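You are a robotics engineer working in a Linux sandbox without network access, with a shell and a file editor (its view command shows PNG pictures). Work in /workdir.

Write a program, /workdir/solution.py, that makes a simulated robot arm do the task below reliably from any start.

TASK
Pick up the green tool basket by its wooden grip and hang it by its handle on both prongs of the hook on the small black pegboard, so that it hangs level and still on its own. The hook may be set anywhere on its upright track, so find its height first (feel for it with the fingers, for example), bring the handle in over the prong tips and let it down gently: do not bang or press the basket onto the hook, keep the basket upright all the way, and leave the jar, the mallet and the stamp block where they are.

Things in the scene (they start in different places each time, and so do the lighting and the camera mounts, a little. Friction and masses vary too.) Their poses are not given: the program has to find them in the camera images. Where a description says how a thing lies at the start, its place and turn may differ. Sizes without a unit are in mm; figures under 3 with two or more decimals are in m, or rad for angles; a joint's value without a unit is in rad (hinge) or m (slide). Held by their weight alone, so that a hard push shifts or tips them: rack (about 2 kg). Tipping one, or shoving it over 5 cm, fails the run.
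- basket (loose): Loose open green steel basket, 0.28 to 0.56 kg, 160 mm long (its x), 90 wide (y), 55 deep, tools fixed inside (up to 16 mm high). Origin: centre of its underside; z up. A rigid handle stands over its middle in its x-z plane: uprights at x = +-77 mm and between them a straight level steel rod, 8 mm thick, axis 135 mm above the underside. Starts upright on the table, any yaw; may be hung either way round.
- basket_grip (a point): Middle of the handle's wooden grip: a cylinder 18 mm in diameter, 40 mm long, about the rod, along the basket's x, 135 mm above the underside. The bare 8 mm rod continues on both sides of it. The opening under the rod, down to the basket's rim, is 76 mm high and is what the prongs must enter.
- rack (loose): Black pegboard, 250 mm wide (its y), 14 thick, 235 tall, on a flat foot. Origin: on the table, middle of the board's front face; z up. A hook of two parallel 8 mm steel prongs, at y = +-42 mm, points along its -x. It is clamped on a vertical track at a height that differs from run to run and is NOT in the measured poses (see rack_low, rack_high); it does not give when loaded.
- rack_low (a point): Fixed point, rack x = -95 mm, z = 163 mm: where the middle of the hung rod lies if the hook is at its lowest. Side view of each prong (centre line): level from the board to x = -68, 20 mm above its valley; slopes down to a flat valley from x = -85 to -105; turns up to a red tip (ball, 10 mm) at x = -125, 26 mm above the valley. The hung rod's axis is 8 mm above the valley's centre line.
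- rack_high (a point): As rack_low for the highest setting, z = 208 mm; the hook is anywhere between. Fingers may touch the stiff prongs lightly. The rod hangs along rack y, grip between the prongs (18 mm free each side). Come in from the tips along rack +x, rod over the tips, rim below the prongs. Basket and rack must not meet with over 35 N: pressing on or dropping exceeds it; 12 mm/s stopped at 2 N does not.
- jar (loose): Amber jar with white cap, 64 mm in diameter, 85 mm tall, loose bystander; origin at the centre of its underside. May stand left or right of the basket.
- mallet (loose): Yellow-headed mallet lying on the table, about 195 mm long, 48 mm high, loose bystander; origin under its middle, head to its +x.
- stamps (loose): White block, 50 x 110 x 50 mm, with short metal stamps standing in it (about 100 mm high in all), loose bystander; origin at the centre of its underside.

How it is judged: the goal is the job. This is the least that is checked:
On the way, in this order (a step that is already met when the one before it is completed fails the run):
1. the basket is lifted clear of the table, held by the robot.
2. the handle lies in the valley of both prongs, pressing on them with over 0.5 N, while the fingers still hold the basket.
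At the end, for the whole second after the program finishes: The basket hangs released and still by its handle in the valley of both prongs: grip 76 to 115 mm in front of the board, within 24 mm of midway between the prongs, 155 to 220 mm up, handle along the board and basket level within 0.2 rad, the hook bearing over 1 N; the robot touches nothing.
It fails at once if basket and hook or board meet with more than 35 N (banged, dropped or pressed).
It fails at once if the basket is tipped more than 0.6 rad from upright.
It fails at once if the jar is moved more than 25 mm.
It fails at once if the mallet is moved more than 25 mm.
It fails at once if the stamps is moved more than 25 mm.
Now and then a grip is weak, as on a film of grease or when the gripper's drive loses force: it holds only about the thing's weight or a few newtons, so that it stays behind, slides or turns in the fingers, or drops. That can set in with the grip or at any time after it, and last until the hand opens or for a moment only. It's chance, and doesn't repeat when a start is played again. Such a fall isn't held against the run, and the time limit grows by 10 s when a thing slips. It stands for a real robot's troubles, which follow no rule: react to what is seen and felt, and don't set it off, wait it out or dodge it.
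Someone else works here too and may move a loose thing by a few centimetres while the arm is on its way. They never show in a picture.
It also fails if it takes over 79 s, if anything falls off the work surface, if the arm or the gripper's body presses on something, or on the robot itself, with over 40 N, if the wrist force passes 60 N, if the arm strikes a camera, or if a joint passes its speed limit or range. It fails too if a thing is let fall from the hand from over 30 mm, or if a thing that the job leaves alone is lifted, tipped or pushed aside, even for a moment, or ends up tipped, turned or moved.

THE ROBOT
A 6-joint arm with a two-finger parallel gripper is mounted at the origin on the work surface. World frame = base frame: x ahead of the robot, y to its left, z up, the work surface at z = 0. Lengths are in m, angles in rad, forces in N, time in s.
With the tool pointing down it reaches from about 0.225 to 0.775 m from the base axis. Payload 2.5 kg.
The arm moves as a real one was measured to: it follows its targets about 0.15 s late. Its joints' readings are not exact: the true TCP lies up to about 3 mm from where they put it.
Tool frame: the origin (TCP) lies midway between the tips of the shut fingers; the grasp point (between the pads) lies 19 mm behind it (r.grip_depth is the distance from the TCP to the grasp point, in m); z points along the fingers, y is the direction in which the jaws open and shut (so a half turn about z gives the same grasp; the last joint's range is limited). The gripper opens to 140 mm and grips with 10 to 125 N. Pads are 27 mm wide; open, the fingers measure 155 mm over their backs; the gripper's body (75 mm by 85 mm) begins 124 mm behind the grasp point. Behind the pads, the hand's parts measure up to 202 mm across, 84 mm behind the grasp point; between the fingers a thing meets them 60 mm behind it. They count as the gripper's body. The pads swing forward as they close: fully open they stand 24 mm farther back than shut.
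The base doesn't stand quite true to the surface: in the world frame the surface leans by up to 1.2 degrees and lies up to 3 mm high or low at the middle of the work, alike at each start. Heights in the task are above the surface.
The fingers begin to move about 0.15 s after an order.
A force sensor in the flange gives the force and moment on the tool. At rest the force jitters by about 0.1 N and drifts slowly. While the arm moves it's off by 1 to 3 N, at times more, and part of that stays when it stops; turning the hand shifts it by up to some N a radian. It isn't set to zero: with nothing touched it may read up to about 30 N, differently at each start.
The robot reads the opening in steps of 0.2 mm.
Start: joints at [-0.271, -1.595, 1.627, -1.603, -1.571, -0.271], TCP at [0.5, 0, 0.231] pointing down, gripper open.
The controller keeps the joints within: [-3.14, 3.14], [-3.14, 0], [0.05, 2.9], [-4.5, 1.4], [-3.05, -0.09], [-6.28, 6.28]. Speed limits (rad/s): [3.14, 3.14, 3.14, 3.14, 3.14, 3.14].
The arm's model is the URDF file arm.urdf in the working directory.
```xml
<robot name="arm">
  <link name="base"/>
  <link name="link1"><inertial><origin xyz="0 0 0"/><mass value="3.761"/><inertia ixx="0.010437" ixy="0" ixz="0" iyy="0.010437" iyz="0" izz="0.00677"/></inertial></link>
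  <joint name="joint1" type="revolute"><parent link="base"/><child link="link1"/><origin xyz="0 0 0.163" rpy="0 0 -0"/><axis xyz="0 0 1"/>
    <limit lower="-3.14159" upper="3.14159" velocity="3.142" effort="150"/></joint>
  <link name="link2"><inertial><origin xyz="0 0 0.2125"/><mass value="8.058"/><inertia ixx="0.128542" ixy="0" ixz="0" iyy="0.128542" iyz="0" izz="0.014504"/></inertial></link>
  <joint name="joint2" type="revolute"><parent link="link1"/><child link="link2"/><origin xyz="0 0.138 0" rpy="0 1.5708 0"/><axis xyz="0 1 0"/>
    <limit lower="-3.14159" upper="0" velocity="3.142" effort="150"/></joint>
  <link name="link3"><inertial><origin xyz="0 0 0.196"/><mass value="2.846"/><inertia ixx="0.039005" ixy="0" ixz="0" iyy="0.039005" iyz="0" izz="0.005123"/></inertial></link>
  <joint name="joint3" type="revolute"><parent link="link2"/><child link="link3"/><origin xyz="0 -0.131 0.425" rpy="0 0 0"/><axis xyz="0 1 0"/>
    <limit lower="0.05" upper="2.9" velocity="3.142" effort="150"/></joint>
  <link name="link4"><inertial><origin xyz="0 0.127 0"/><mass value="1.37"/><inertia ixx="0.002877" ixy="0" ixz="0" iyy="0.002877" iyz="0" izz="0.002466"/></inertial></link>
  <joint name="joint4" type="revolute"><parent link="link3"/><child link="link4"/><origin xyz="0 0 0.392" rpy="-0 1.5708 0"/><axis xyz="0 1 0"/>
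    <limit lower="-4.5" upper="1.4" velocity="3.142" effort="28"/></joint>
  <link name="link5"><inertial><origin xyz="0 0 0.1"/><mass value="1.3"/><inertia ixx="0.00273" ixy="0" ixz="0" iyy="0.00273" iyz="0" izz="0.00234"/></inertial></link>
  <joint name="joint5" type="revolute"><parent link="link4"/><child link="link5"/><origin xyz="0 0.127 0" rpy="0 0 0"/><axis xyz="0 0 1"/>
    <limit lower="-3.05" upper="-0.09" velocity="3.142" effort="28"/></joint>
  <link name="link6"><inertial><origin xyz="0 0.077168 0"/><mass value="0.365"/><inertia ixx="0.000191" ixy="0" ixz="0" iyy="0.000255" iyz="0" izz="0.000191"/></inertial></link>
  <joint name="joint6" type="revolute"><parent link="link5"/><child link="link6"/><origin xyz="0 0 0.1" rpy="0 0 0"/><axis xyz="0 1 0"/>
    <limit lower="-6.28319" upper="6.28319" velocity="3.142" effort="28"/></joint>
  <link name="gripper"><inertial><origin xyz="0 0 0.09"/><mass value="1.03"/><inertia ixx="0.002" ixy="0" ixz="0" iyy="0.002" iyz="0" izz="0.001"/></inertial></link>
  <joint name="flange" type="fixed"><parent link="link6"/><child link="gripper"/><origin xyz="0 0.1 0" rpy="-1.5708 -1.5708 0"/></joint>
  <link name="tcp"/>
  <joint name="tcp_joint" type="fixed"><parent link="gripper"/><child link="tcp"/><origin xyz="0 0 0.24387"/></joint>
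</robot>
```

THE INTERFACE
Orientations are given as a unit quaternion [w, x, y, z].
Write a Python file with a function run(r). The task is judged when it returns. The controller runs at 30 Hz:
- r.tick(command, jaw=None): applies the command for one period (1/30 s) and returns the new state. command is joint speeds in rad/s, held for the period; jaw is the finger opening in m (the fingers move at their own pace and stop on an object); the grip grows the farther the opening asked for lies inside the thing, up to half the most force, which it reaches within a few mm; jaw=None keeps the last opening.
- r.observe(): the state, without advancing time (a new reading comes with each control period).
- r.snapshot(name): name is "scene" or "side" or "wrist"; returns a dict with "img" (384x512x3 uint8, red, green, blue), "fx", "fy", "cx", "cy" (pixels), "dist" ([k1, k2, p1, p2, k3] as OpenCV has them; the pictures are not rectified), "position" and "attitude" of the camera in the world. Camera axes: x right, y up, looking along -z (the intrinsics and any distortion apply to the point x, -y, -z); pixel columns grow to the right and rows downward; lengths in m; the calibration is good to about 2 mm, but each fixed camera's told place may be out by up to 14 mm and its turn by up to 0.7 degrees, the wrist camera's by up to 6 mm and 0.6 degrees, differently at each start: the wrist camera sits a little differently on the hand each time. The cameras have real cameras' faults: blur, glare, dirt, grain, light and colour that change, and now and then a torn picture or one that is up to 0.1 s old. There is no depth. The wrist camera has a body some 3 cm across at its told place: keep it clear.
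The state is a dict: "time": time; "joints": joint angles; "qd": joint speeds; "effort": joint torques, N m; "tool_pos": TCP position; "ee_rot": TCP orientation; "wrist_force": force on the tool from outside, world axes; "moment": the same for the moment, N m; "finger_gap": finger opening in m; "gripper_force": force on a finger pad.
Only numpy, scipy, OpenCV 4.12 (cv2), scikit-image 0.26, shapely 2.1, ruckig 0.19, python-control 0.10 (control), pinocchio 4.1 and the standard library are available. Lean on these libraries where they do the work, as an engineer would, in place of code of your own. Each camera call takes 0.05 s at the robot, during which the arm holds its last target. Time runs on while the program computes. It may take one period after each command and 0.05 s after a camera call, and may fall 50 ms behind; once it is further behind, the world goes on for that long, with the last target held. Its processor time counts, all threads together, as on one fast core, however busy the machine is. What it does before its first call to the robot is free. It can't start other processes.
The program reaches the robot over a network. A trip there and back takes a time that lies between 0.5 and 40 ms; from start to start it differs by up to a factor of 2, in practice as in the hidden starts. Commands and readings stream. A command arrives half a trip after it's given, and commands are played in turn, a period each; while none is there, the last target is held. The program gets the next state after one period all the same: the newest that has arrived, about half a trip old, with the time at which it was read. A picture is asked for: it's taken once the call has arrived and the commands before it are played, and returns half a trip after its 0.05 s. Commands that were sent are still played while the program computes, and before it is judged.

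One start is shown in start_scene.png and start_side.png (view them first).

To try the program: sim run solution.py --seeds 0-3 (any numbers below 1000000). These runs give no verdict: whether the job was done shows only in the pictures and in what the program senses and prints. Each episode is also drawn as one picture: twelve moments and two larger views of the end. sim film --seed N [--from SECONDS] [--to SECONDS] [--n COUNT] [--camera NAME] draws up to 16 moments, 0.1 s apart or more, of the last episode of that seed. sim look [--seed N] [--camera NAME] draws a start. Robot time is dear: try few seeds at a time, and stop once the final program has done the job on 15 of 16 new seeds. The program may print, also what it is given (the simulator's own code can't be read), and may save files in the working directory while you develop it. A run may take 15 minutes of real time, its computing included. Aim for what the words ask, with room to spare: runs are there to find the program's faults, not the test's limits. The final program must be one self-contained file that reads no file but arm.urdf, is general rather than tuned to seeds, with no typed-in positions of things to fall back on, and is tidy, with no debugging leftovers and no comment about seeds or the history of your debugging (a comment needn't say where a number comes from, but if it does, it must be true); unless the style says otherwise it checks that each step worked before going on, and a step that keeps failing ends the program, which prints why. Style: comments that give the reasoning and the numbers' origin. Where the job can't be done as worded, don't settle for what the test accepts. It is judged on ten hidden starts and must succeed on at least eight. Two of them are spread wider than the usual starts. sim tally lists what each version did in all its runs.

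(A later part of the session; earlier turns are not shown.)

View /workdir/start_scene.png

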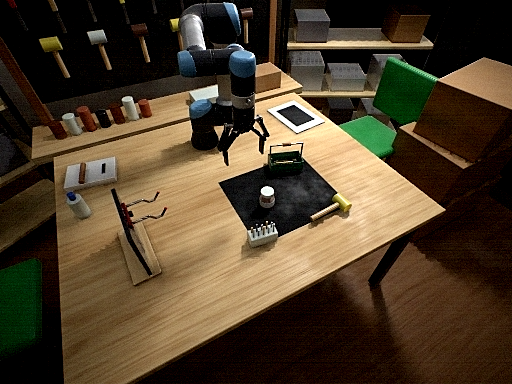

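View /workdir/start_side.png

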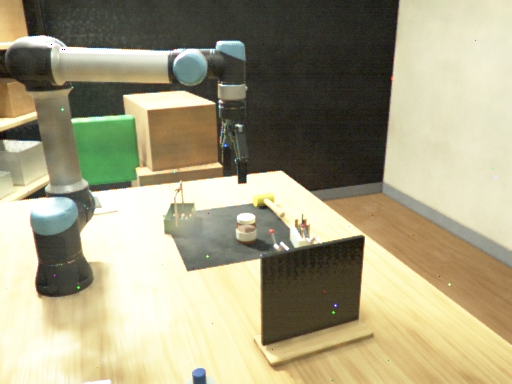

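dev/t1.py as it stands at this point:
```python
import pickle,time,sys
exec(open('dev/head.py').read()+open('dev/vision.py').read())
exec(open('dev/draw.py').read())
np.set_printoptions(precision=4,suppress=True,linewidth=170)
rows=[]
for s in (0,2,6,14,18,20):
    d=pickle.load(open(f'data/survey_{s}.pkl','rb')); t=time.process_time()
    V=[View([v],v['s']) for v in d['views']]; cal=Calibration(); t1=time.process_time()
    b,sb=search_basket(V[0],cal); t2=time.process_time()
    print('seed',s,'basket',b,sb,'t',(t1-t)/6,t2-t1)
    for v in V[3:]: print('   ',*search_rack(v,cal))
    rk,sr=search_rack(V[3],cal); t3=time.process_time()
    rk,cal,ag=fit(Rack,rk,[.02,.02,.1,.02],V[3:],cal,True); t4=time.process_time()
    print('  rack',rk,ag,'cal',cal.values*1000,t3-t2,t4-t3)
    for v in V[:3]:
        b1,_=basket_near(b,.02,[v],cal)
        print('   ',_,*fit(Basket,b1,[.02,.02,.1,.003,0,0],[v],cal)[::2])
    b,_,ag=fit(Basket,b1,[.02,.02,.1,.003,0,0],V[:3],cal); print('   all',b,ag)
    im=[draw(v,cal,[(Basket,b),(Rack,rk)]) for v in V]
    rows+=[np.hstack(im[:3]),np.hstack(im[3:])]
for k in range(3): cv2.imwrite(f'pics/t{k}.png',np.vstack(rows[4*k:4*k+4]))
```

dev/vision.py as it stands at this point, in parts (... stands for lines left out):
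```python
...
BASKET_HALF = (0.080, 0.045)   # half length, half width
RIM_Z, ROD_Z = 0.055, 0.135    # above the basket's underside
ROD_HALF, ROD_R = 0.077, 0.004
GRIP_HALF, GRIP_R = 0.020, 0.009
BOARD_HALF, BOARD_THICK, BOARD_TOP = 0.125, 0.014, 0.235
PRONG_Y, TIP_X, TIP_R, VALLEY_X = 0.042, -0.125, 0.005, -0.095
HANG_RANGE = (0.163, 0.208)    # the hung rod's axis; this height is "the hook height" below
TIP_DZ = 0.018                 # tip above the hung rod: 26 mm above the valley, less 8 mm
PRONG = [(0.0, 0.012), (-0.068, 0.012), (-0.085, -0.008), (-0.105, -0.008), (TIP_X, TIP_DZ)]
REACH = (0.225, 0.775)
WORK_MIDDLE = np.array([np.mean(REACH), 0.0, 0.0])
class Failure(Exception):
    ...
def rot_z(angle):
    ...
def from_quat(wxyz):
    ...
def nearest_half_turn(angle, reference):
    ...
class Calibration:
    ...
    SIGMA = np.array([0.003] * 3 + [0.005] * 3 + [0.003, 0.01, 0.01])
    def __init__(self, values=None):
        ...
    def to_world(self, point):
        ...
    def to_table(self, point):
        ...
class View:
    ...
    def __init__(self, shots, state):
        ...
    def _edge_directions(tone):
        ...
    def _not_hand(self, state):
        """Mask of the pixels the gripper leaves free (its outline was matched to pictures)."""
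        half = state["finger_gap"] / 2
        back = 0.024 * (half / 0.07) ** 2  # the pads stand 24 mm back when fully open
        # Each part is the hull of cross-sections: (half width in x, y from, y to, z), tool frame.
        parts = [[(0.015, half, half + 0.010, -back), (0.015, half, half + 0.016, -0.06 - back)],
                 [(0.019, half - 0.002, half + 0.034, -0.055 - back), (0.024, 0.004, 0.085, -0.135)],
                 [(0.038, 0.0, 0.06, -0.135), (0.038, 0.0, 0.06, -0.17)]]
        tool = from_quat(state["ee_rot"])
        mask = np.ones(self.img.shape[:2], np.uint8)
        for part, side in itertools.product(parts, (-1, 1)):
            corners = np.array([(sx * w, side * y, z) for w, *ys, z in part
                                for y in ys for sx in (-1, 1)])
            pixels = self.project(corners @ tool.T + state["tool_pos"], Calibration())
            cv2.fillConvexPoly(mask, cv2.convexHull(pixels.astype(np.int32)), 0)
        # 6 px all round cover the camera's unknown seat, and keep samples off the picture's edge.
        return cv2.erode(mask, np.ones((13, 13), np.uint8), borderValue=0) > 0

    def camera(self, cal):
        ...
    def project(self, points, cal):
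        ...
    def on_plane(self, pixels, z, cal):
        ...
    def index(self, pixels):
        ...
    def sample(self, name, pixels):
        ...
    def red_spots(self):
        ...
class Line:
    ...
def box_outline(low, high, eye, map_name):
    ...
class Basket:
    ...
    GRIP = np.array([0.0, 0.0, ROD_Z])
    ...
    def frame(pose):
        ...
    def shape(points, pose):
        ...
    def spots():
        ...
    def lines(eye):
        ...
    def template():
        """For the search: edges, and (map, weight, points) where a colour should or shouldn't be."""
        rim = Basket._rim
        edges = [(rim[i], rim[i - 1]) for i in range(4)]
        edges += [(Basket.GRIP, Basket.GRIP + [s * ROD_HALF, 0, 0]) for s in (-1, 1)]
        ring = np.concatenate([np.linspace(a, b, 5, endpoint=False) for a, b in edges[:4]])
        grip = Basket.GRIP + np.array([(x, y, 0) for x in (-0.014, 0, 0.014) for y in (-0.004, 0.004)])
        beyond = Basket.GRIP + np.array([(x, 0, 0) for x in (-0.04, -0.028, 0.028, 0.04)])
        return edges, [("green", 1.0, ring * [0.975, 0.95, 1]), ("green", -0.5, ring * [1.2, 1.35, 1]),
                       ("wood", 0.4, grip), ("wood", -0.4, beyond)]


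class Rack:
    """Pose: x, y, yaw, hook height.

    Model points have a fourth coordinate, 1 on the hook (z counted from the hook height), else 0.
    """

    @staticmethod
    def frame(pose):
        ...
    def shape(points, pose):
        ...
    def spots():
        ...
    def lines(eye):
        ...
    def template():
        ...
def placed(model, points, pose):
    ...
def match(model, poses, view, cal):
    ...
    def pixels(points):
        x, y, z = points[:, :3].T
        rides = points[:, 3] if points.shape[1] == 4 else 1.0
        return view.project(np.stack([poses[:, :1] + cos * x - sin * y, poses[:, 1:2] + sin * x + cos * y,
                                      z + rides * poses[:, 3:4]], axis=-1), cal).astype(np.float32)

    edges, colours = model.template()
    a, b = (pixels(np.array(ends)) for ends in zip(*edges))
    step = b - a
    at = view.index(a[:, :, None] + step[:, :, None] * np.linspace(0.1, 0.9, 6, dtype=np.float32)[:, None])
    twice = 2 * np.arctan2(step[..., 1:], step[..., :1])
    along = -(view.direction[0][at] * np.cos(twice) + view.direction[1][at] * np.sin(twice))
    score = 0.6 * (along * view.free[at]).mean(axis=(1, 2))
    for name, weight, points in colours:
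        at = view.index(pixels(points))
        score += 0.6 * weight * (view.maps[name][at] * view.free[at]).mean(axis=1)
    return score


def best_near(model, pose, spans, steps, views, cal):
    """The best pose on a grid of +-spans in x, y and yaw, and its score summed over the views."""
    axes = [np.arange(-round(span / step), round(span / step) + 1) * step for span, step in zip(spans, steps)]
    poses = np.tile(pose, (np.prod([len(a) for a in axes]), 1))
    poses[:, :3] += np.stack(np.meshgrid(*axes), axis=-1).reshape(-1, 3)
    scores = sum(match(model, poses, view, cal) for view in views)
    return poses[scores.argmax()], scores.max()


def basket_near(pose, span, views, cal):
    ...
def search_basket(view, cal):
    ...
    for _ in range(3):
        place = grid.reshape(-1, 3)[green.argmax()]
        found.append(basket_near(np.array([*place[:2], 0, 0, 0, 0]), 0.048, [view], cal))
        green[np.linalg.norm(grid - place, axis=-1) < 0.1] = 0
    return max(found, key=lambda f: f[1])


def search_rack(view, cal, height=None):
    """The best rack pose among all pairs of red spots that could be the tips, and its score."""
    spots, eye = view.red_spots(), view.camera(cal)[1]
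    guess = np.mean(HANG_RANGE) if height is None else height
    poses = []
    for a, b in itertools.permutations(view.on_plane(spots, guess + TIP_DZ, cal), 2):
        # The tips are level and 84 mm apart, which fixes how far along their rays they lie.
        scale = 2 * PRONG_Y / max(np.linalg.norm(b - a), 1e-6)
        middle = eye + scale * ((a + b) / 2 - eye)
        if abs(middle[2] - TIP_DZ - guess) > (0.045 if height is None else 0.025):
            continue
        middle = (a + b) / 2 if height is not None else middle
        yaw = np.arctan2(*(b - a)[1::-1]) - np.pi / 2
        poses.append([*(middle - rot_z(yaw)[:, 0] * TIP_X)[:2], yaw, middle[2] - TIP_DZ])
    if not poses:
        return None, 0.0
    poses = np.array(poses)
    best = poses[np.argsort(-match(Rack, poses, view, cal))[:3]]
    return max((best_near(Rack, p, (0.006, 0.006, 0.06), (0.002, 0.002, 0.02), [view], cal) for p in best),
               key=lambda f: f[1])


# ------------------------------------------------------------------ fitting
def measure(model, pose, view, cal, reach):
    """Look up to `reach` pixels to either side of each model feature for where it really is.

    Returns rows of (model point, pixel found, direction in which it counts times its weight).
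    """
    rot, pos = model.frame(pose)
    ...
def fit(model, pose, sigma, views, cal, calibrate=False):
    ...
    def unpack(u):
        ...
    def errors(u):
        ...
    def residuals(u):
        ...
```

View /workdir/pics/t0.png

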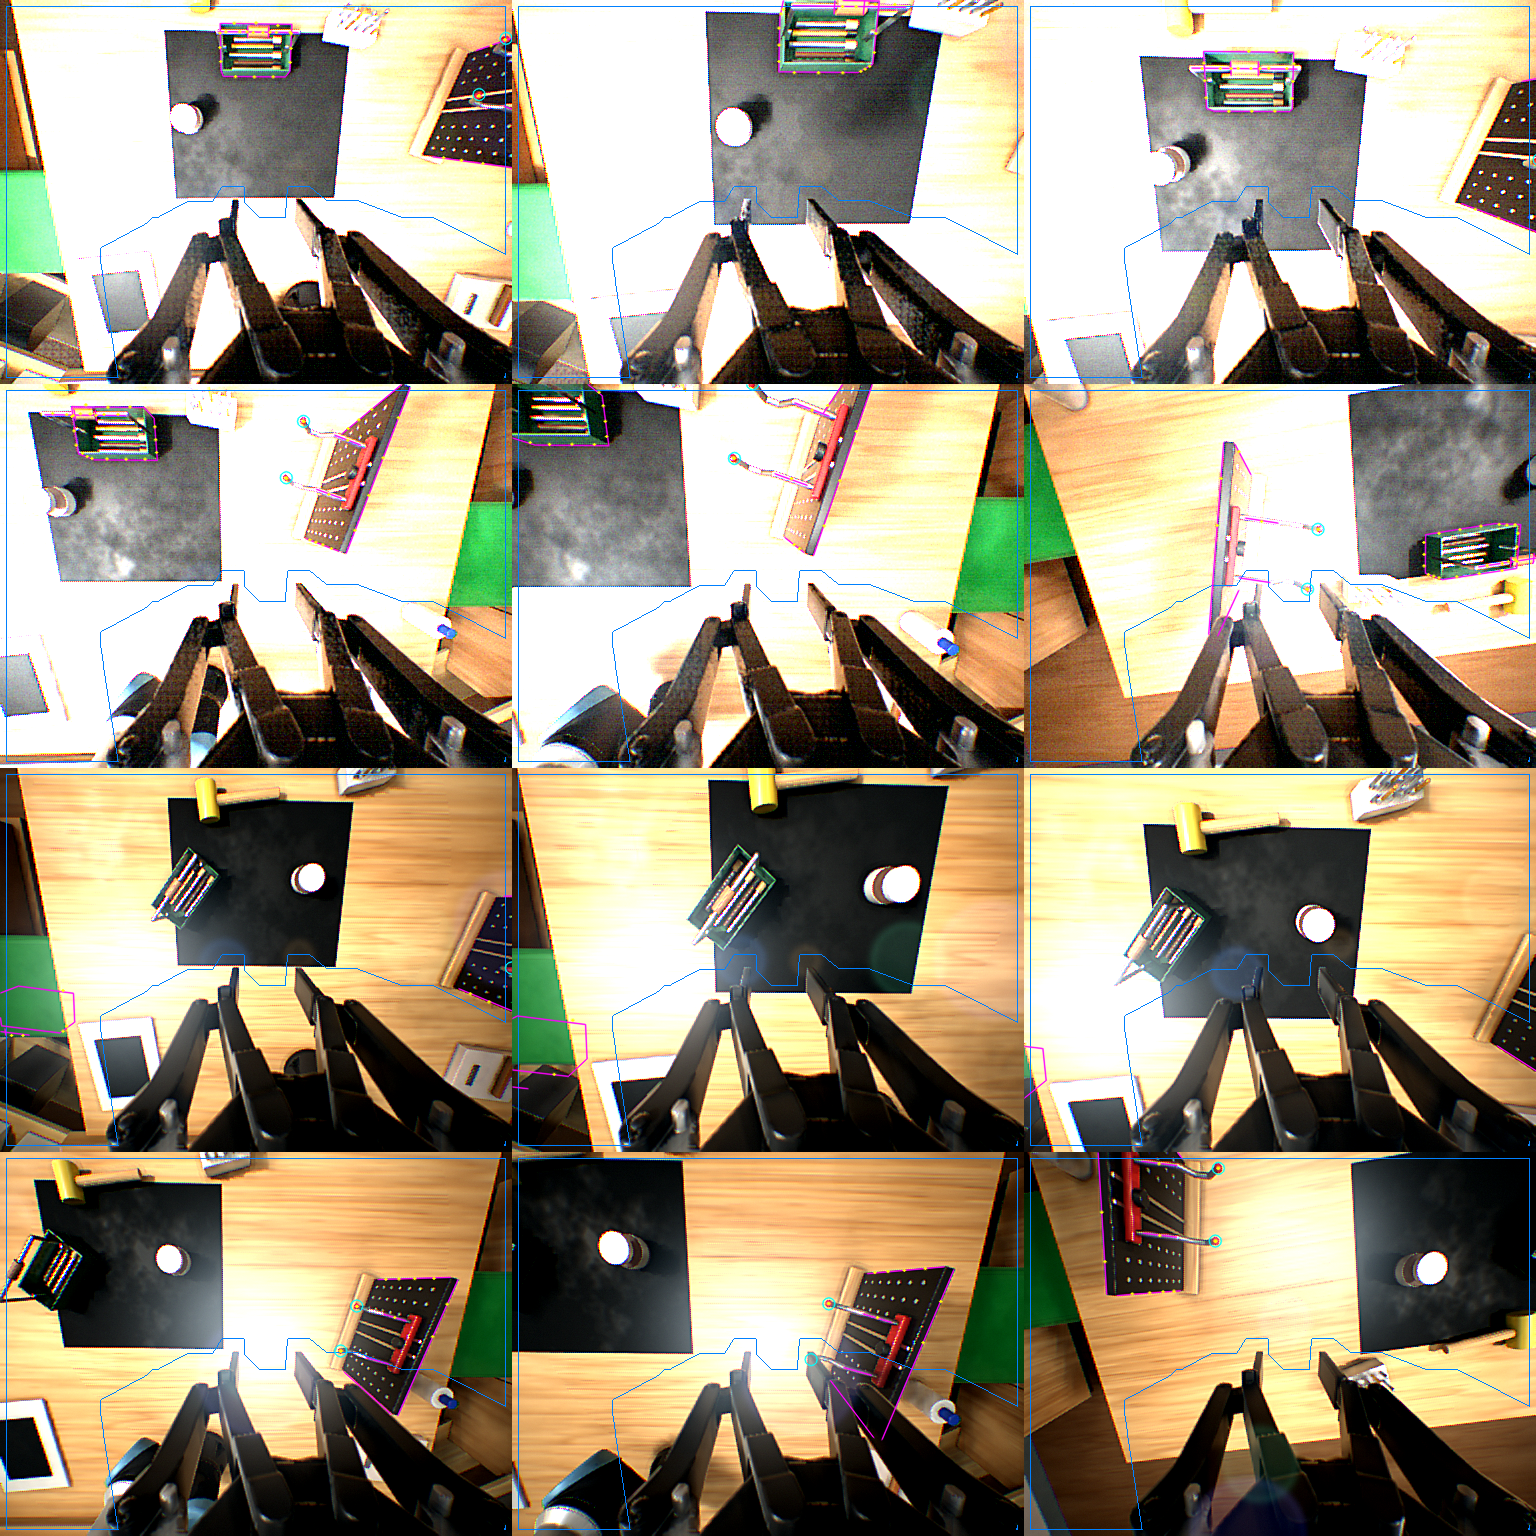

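```bash
cd /workdir; python3 - <<'E'
s=open('dev/vision.py').read()
a=s.index("        parts = [[(0.015"); b=s.index("        tool = from_quat")
s=s[:a]+'''        pad = [(0.0135, half, half + 0.009, -back), (0.0135, half, half + 0.012, -0.07 - back)]
        links = [(0.0135, half - 0.002, half + 0.03, -0.08 - back), (0.016, 0.004, 0.07, -0.172)]
        body = [(0.018, 0.0, 0.045, -0.152), (0.038, 0.0, 0.06, -0.19)]
'''+s[b:]
s=s.replace("itertools.product(parts,","itertools.product((pad, links, body),")
a=s.index("        return edges, [(\"green\""); b=s.index("class Rack")
s=s[:a]+'''        # The weights cancel on any even patch, so a green chair or the wooden table scores nothing.
        return edges, [("green", 0.8, ring * [0.975, 0.95, 1]), ("green", -0.8, ring * [1.2, 1.35, 1]),
                       ("wood", 0.5, grip), ("wood", -0.5, beyond), ("green", -0.5, grip)]


'''+s[b:]
open('dev/vision.py','w').write(s)
E
cat > dev/t2.py <<'E'
import pickle,time,sys,glob
exec(open('dev/head.py').read()+open('dev/vision.py').read())
exec(open('dev/draw.py').read())
np.set_printoptions(precision=4,suppress=True,linewidth=170)
d=pickle.load(open(glob.glob('data/start*')[0],'rb')); ims=[]
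for s in range(24):
    sh=dict(d['wrist']); sh['img']=cv2.imread(f'looks/wrist_{s}.png')[...,::-1]
    v=View([sh],d['s']); cal=Calibration()
    b,sb=search_basket(v,cal); b,_,ag=fit(Basket,b,[.02,.02,.1,.003,0,0],[v],cal)
    rk,sr=search_rack(v,cal)
    print(s,b,round(sb,2),ag,rk,round(sr,2))
    ims.append(draw(v,cal,[(Basket,b),(Rack,rk)]))
for k in (0,1): cv2.imwrite(f'pics/u{k}.png',np.vstack([np.hstack(ims[12*k+i*4:12*k+i*4+4]) for i in range(3)]))
E
export OMP_NUM_THREADS=1; python3 dev/t1.py; python3 dev/t2.py
```

View /workdir/pics/u1.png

```text
seed 0 basket [ 0.681   0.171  -1.5958  0.      0.      0.    ] 0.9145292 t 0.028577081999999993 0.32187924599999995
    [ 0.5669 -0.3286 -1.8471  0.1989] 0.9932559
    [ 0.5663 -0.7042 -1.5906  0.1487] 0.3781604
    [ 0.571  -0.327  -1.8747  0.1988] 0.5673895
  rack [ 0.572  -0.3251 -1.8649  0.2026] [17, 10, 9] cal [-1.5892 -1.4852 -1.6665  3.0529  2.8109 -3.6289 -1.2872 10.9266 -3.4572] 0.076046281 0.19317971600000017
    1.1027174 [ 0.6836  0.1821 -1.5722  0.0042  0.      0.    ] [19]
    0.9766624 [ 0.6735  0.1795 -1.4263  0.0001  0.      0.    ] [17]
    0.8669454 [ 0.6836  0.1823 -1.5613  0.0053  0.      0.    ] [18]
   all [ 0.6824  0.1818 -1.5724  0.0088  0.      0.    ] [20, 15, 19]
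seed 2 basket [0.199  0.799  1.5708 0.     0.     0.    ] 0.62428296 t 0.03071336800000002 0.2866697709999997
    [ 0.3963 -0.4418 -1.8235  0.1859] 0.9625355
    [ 0.5664 -0.4223  1.5488  0.1869] 0.48333445
    [ 0.4059 -0.4327 -1.8302  0.186 ] 0.92738867
  rack [ 0.4001 -0.4377 -1.83    0.1928] [13, 9, 12] cal [-1.7381 -2.4478 -2.0538  3.1526 -3.4407 -6.2569 -1.4471 11.0552 -1.4788] 0.07516714600000007 0.12114516500000017
    0.58522475 [ 0.1988  0.7896  1.6766 -0.0003  0.      0.    ] [7]
    0.3072666 [ 0.2336  0.8029  1.5907 -0.0005  0.      0.    ] [3]
    0.14205672 [0.181  0.785  1.5149 0.     0.     0.    ] [0]
   all [ 0.1876  0.7841  1.4413 -0.0006  0.      0.    ] [4, 1, 0]
seed 6 basket [ 0.189   0.808  -1.4399  0.      0.      0.    ] 0.5381943 t 0.01662608449999999 0.2295059260000003
    [ 0.5047 -0.2786 -1.6513  0.211 ] 0.9756955
    [ 0.5898 -0.4496 -4.7296  0.1582] 0.38255024
    [ 0.5056 -0.2708 -1.657   0.2099] 0.8401269
  rack [ 0.5061 -0.275  -1.6498  0.214 ] [15, 13, 8] cal [-2.6314  0.8742 -0.4844  3.6143  2.1329 -3.1959 -0.6681 -2.1873 -3.3875] 0.064357475 0.16137277699999997
    0.54470366 [ 0.1781  0.8339 -1.4971  0.0008  0.      0.    ] [7]
    0.25745168 [ 0.1841  0.7921 -0.327   0.001   0.      0.    ] [7]
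    0.13447106 [ 0.179   0.8044 -1.6445 -0.      0.      0.    ] [1]
   all [ 0.1779  0.8033 -1.5846  0.001   0.      0.    ] [6, 3, 1]
seed 14 basket [0.456  0.398  0.7604 0.     0.     0.    ] 0.7136194 t 0.01752481216666668 0.24027224800000013
    [ 0.4376 -0.263  -1.3591  0.1912] 0.89708436
    [ 0.4369 -0.2643 -1.3749  0.1933] 0.990447
    [ 0.415  -0.1266 -4.4873  0.1612] 0.5017245
  rack [ 0.4413 -0.2611 -1.3647  0.1994] [12, 15, 4] cal [-1.8479 -0.5104 -1.7548  0.1944 -0.6608 -2.8774 -1.5932  9.1123 -3.2352] 0.0550645989999996 0.1169756959999999
    1.0444276 [ 0.4413  0.4204  0.993  -0.0011  0.      0.    ] [18]
    0.86697984 [0.4388 0.4167 0.99   0.001  0.     0.    ] [15]
    0.7694193 [0.4429 0.4238 1.0975 0.0009 0.     0.    ] [20]
   all [0.4411 0.4197 1.0105 0.001  0.     0.    ] [19, 14, 17]
seed 18 basket [0.443  0.306  0.5736 0.     0.     0.    ] 1.0839175 t 0.013901121166666641 0.21354249699999972
    [ 0.5177 -0.3785 -1.8352  0.2112] 1.0942527
    [ 0.5191 -0.3781 -1.8404  0.2117] 1.0861461
    [ 0.5247 -0.3737 -1.8472  0.2091] 1.1141689
  rack [ 0.5232 -0.3756 -1.8289  0.211 ] [18, 16, 18] cal [-1.6112 -2.1696 -1.2466  1.8879 -0.6091 -8.2928 -0.7237  2.9122 -7.3097] 0.054732336000000714 0.12949678900000006
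    1.0904416 [ 0.4419  0.3086  0.5728 -0.001   0.      0.    ] [17]
    1.0541828 [0.4463 0.307  0.5694 0.0053 0.     0.    ] [15]
    0.7786961 [0.4441 0.3151 0.5694 0.0023 0.     0.    ] [10]
   all [0.4472 0.3068 0.5773 0.0144 0.     0.    ] [19, 16, 13]
seed 20 basket [ 0.444   0.407  -0.8663  0.      0.      0.    ] 0.64487606 t 0.011336529500000006 0.16779327099999986
    None 0.0
    [ 0.4146 -0.3909 -1.5443  0.1826] 0.88429147
    [ 0.4078 -0.5086 -1.6158  0.1541] 0.5575248
0 [ 0.6832  0.1809 -1.5732  0.0003  0.      0.    ] 0.9 [21] [ 0.5661 -0.3198 -1.8437  0.205 ] 0.51
1 [ 0.4724  0.2859  1.223  -0.0005  0.      0.    ] 1.06 [15] [ 0.6321 -0.327  -1.3127  0.1794] 0.46
2 [ 0.5305  0.3611 -0.6766 -0.0022  0.      0.    ] 0.92 [19] [0.6129 0.3365 1.5197 0.1721] 0.41
3 [ 0.5036  0.1231 -1.3398  0.0054  0.      0.    ] 1.07 [16] [ 0.5626 -0.0523 -4.6827  0.229 ] 0.42
4 [0.5036 0.2044 1.5912 0.0026 0.     0.    ] 0.61 [16] [ 0.6035 -0.3837 -1.3132  0.19  ] 0.36
5 [ 0.5033  0.1228 -0.361  -0.0006  0.      0.    ] 0.59 [8] [ 0.6092 -0.2313 -0.4236  0.2128] 0.41
6 [0.4571 0.3003 0.0755 0.0003 0.     0.    ] 0.92 [18] [ 0.4998 -0.1381  1.5212  0.2022] 0.53
7 [ 0.4997  0.3856 -0.5821 -0.0016  0.      0.    ] 0.69 [12] [ 0.5361 -0.3324 -1.7203  0.1804] 0.55
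8 [ 0.4755  0.0279  1.3512 -0.0028  0.      0.    ] 0.98 [14] [ 0.6138  0.3054 -4.6795  0.1931] 0.4
9 [ 0.5682  0.3221 -0.3281 -0.0023  0.      0.    ] 0.78 [18] [ 0.6544  0.0827 -1.2987  0.1878] 0.44
10 [ 0.4191  0.1031 -1.4309  0.0007  0.      0.    ] 0.54 [8] [0.7007 0.3349 1.1093 0.1698] 0.3
11 [ 0.4966  0.0846 -1.0366  0.003   0.      0.    ] 1.02 [13] [ 0.5156  0.1207 -2.9573  0.2098] 0.4
12 [0.6521 0.252  0.6266 0.0038 0.     0.    ] 1.03 [19] [ 0.5634 -0.2935 -1.7648  0.1858] 0.74
13 [0.5911 0.1739 0.3522 0.0026 0.     0.    ] 0.99 [17] [ 0.4872 -0.3164 -1.8008  0.1845] 0.61
14 [0.4361 0.3885 1.3999 0.0017 0.     0.    ] 0.66 [17] [ 0.4649 -0.1383 -4.2823  0.1554] 0.39
15 [ 0.4971  0.0229  1.4806 -0.0003  0.      0.    ] 0.96 [17] [0.7257 0.3166 0.9291 0.1534] 0.36
16 [0.6148 0.2649 1.3073 0.0021 0.     0.    ] 1.05 [14] [ 0.574  -0.3644 -1.6377  0.1808] 0.31
17 [0.4441 0.2229 0.5268 0.0009 0.     0.    ] 0.86 [9] [ 0.5767 -0.3259 -1.4541  0.23  ] 0.38
18 [0.4449 0.3175 0.5736 0.0017 0.     0.    ] 1.09 [14] [ 0.616  -0.2506  0.0185  0.1659] 0.43
19 [ 0.4067  0.0374  1.6513 -0.0006  0.      0.    ] 0.68 [11] [ 0.5401 -0.3224 -1.8776  0.1754] 0.59
20 [ 0.4792  0.3754 -1.252   0.0003  0.      0.    ] 0.63 [8] [ 0.557  -0.273  -0.037   0.1411] 0.48
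21 [0.5985 0.0286 0.9027 0.0074 0.     0.    ] 1.26 [20] [ 0.5474 -0.3451 -1.8049  0.1966] 0.49
22 [ 0.6097  0.3195 -1.0173  0.0047  0.      0.    ] 1.07 [14] [ 0.557  -0.0309 -4.6336  0.2264] 0.51
23 [ 0.5947  0.2403 -1.1313  0.0037  0.      0.    ] 0.9 [18] [ 0.5993 -0.2664 -1.8201  0.199 ] 0.74
Traceback (most recent call last):
  File "/workdir/dev/t1.py", line 13, in <module>
    rk,cal,ag=fit(Rack,rk,[.02,.02,.1,.02],V[3:],cal,True); t4=time.process_time()
              ~~~^^^^^^^^^^^^^^^^^^^^^^^^^^^^^^^^^^^^^^^^^
  File "<string>", line 438, in fit
  File "<string>", line 423, in unpack
IndexError: boolean index did not match indexed array along axis 0; size of axis is 10 but size of corresponding boolean axis is 13
```

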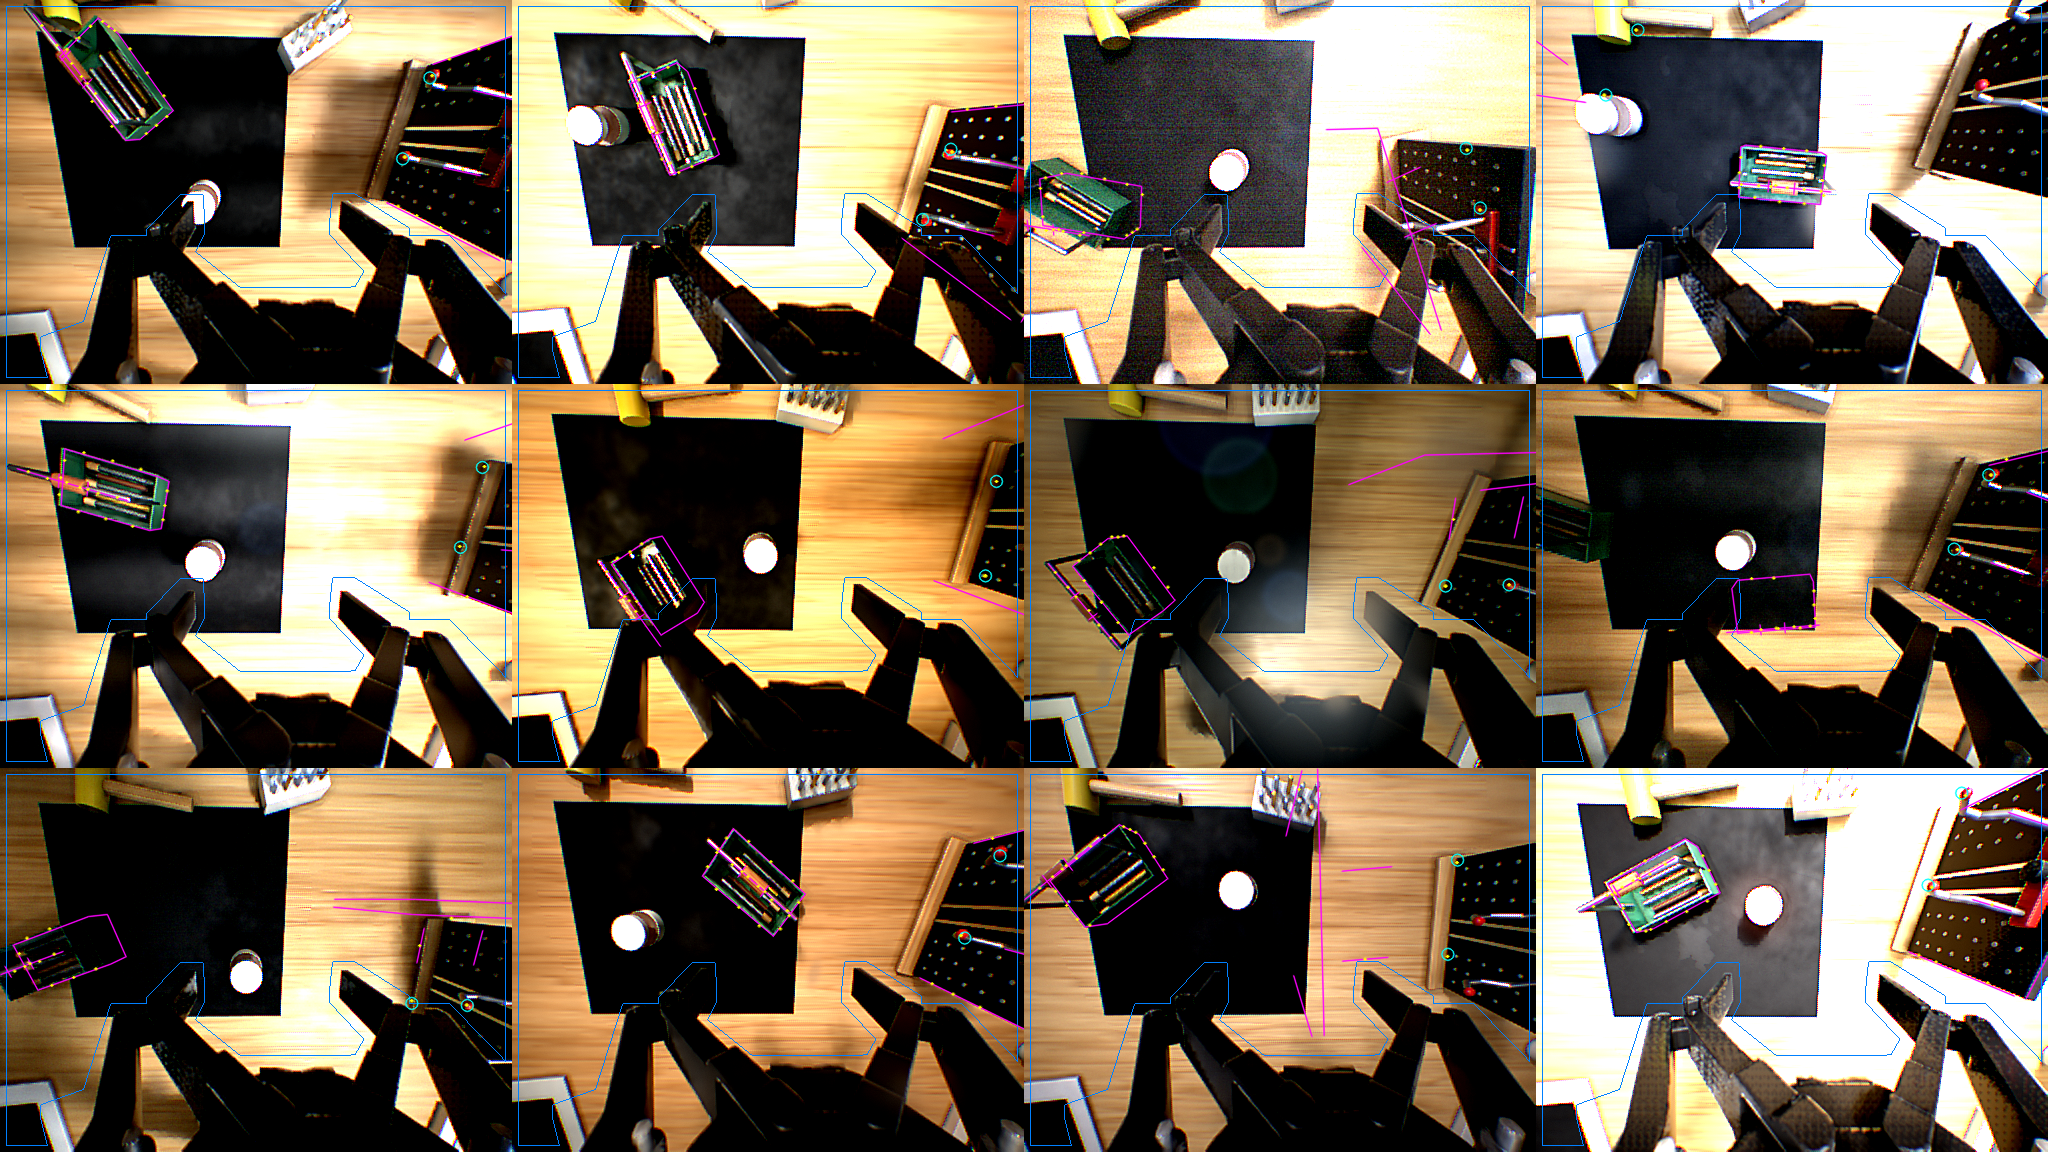

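```bash
cd /workdir; python3 - <<'E'
s=open('dev/vision.py').read()
a=s.index("def best_near"); b=s.index("def search_rack")
s=s[:a]+'''def grid_around(poses, spans, steps):
    """Each pose varied on a grid of +-spans in x, y and yaw."""
    axes = [np.arange(-round(span / step), round(span / step) + 1) * step for span, step in zip(spans, steps)]
    moves = np.zeros((np.prod([len(a) for a in axes]), np.shape(poses)[-1]))
    moves[:, :3] = np.stack(np.meshgrid(*axes), axis=-1).reshape(-1, 3)
    return (np.atleast_2d(poses)[:, None] + moves).reshape(-1, moves.shape[1])


def best_of(model, poses, view, cal):
    """The best pose and its score. The peak is narrow, so the ten best are each tried finer."""
    best = poses[np.argsort(-match(model, poses, view, cal))[:10]]
    poses = grid_around(best, (0.004, 0.004, 0.06), (0.002, 0.002, 0.03))
    scores = match(model, poses, view, cal)
    return poses[scores.argmax()], scores.max()


def basket_near(pose, span, view, cal):
    """Search every yaw (in steps of 7.5 deg) within `span` of a pose (in steps of 6 mm)."""
    return best_of(Basket, grid_around(pose, (span, span, np.pi / 2), (0.006, 0.006, np.pi / 24)), view, cal)


def search_basket(view, cal):
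    """The best basket pose about the four greenest basket-sized places in reach, and its score."""
    cell = 0.006
    axis = np.arange(-REACH[1] - 0.2, REACH[1] + 0.2, cell)
    grid = np.stack([*np.meshgrid(axis, axis), np.full((len(axis),) * 2, 0.75 * RIM_Z)], axis=-1)
    at = view.index(view.project(grid, cal))
    green = np.maximum(view.maps["green"][at], 0) * view.free[at]
    green = cv2.GaussianBlur(green, (0, 0), 0.035 / cell) - cv2.GaussianBlur(green, (0, 0), 0.08 / cell)
    green[np.hypot(grid[..., 0], grid[..., 1]) > REACH[1] + 0.02] = 0
    found = []
    for _ in range(4):
        place = grid.reshape(-1, 3)[green.argmax()]
        found.append(basket_near(np.array([*place[:2], 0, 0, 0, 0]), 0.054, view, cal))
        green[np.linalg.norm(grid - place, axis=-1) < 0.07] = 0
    return max(found, key=lambda f: f[1])


'''+s[b:]
a=s.index("    if not poses:"); b=s.index("# ------------------------------------------------------------------ fitting")
s=s[:a]+'''    return best_of(Rack, np.array(poses), view, cal) if poses else (None, 0.0)


'''+s[b:]
s=s.replace('''        score += 0.6 * weight * (view.maps[name][at] * view.free[at]).mean(axis=1)
''','''        free = view.free[at]
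        # A hidden point gains nothing; one that speaks against the pose counts even so.
        score += 0.6 * weight * (view.maps[name][at] * (free if weight > 0 else 1)).mean(axis=1)
''')
open('dev/vision.py','w').write(s)
s=open('dev/t1.py').read()
s=s.replace("basket_near(b,.02,[v],cal)","basket_near(b,.02,v,cal)").replace("rk,sr=search_rack(V[3],cal)","rk,sr=max([search_rack(v,cal) for v in V[3:]],key=lambda f:f[1])")
s+='''
d=[pickle.load(open(f'data/survey_{s}.pkl','rb'))['views'][i] for s,i in ((0,0),(2,0),(6,0),(20,3))]
V=[View([v],v['s']) for v in d]
cv2.imwrite('pics/maps.png',np.vstack([np.hstack([np.clip(v.maps[n],0,1)*255 for n in ('green','wood','red')]+[np.hypot(*v.direction)*255]) for v in V]))
'''
open('dev/t1.py','w').write(s)
E
export OMP_NUM_THREADS=1; python3 dev/t1.py
```

View /workdir/pics/maps.png

```text
seed 0 basket [ 0.679   0.179  -1.5708  0.      0.      0.    ] 1.0741229 t 0.021750421333333343 0.4338768860000001
    [ 0.5649 -0.3286 -1.8671  0.1989] 0.97898823
    [ 0.5663 -0.7042 -1.5906  0.1487] 0.3781604
    [ 0.571  -0.327  -1.8747  0.1988] 0.5673895
  rack [ 0.5719 -0.3251 -1.8651  0.2027] [17, 10, 9] cal [-1.551  -1.4584 -1.6688  3.1397  2.704  -3.5959 -1.2955 10.8068 -2.9947] 0.07092282299999986 0.13815337700000008
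    1.0669188 [ 0.6836  0.182  -1.5713  0.0039  0.      0.    ] [19]
    0.96411514 [ 0.6764  0.1805 -1.4821  0.0011  0.      0.    ] [20]
    0.8669561 [ 0.6846  0.1803 -1.5615  0.001   0.      0.    ] [17]
   all [ 0.6824  0.1819 -1.5717  0.0088  0.      0.    ] [20, 15, 19]
seed 2 basket [ 0.529   0.353  -0.7145  0.      0.      0.    ] 0.92385733 t 0.01336364016666669 0.2898475840000001
    [ 0.3963 -0.4418 -1.8135  0.1859] 0.94136816
    [ 0.5664 -0.4223  1.5488  0.1869] 0.48333445
    [ 0.4059 -0.4327 -1.8302  0.186 ] 0.92738867
  rack [ 0.4002 -0.4377 -1.8296  0.1927] [13, 9, 12] cal [-1.6934 -2.5202 -2.0424  2.86   -3.4266 -6.6729 -1.4197 11.21   -1.258 ] 0.04555863999999987 0.07556465000000001
    1.0008335 [ 0.5335  0.3594 -0.6986  0.0009  0.      0.    ] [16]
    1.0173677 [ 0.5282  0.3584 -0.6805  0.0059  0.      0.    ] [18]
    0.81667376 [ 0.5323  0.3629 -0.7056 -0.0015  0.      0.    ] [15]
   all [ 0.5293  0.3582 -0.6814  0.0102  0.      0.    ] [17, 19, 15]
seed 6 basket [ 0.427 -0.001  0.     0.     0.     0.   ] 0.5130644 t 0.01122894733333335 0.27601250399999966
    [ 0.5047 -0.2786 -1.6513  0.211 ] 0.9756955
    [ 0.5898 -0.4496 -4.7396  0.1582] 0.38258263
    [ 0.5076 -0.2728 -1.667   0.2099] 0.85968226
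  rack [ 0.5061 -0.275  -1.6498  0.214 ] [15, 13, 8] cal [-2.6314  0.8742 -0.4844  3.6143  2.1329 -3.1959 -0.6681 -2.1873 -3.3875] 0.04759555000000004 0.08003610899999991
    0.4955089 [ 0.429  -0.0002  0.0129 -0.0021  0.      0.    ] [13]
    0.29628286 [ 0.458   0.0175  1.392  -0.0013  0.      0.    ] [11]
    0.23845753 [ 0.4348  0.0167 -0.1587 -0.0017  0.      0.    ] [6]
   all [ 0.4307  0.0157 -0.1901 -0.0087  0.      0.    ] [7, 8, 7]
seed 14 basket [0.439  0.409  0.9872 0.     0.     0.    ] 0.7895419 t 0.010988023500000018 0.28260014600000005
    [ 0.4376 -0.263  -1.3591  0.1912] 0.89708436
    [ 0.4369 -0.2643 -1.3549  0.1933] 0.98379946
    [ 0.419  -0.1286 -4.5373  0.1612] 0.45434645
  rack [ 0.4412 -0.2611 -1.3645  0.1994] [12, 15, 4] cal [-1.84   -0.4807 -1.7897  0.2501 -0.7036 -2.8442 -1.634   8.9492 -2.7129] 0.04781969499999983 0.07884233800000029
    1.0683784 [ 0.4413  0.4204  0.993  -0.0009  0.      0.    ] [19]
    0.9151705 [0.4387 0.4167 0.9883 0.001  0.     0.    ] [15]
    0.9251124 [0.4415 0.4233 1.0171 0.0052 0.     0.    ] [23]
   all [0.4434 0.4192 0.9988 0.0084 0.     0.    ] [19, 13, 20]
seed 18 basket [0.441  0.303  0.5536 0.     0.     0.    ] 1.087911 t 0.009755784999999998 0.23437217399999977
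    [ 0.5177 -0.3785 -1.8352  0.2112] 1.0942527
    [ 0.5191 -0.3781 -1.8404  0.2117] 1.0861461
    [ 0.5247 -0.3737 -1.8472  0.2091] 1.1141689
  rack [ 0.5233 -0.3756 -1.8281  0.2108] [18, 17, 18] cal [-1.6373 -2.1269 -1.2681  1.8017 -0.5072 -8.7644 -0.7544  3.0989 -6.8154] 0.04296460200000052 0.07776482299999987
    1.0788801 [ 0.4412  0.3085  0.5761 -0.0018  0.      0.    ] [18]
    1.0484834 [0.4405 0.3041 0.5768 0.0012 0.     0.    ] [15]
    0.78932947 [0.4401 0.3125 0.5006 0.0029 0.     0.    ] [10]
   all [0.4471 0.3067 0.577  0.0144 0.     0.    ] [18, 16, 13]
seed 20 basket [ 0.465  0.409 -1.249  0.     0.     0.   ] 0.8513893 t 0.009786349833333338 0.27394165699999995
    None 0.0
    [ 0.4146 -0.3909 -1.5643  0.1826] 0.88310504
    [ 0.4058 -0.5106 -1.6258  0.1541] 0.5386566
  rack [ 0.4127 -0.3899 -1.565   0.1855] [11, 11, 9] cal [-0.077   0.6368 -1.419   2.6666  0.4918 -5.5692 -1.5265  6.8212 -0.7351] 0.06785579299999966 0.11002158899999959
    1.1610855 [ 0.4611  0.4208 -1.2383  0.004   0.      0.    ] [15]
    1.2164755 [ 0.462   0.4189 -1.2299  0.0061  0.      0.    ] [15]
    0.90972453 [ 0.4602  0.4216 -1.2396  0.0032  0.      0.    ] [17]
   all [ 0.4618  0.4184 -1.2405  0.0127  0.      0.    ] [19, 18, 16]
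[ WARN:0@5.431] global loadsave.cpp:1063 imwrite_ Unsupported depth image for selected encoder is fallbacked to CV_8U.
```

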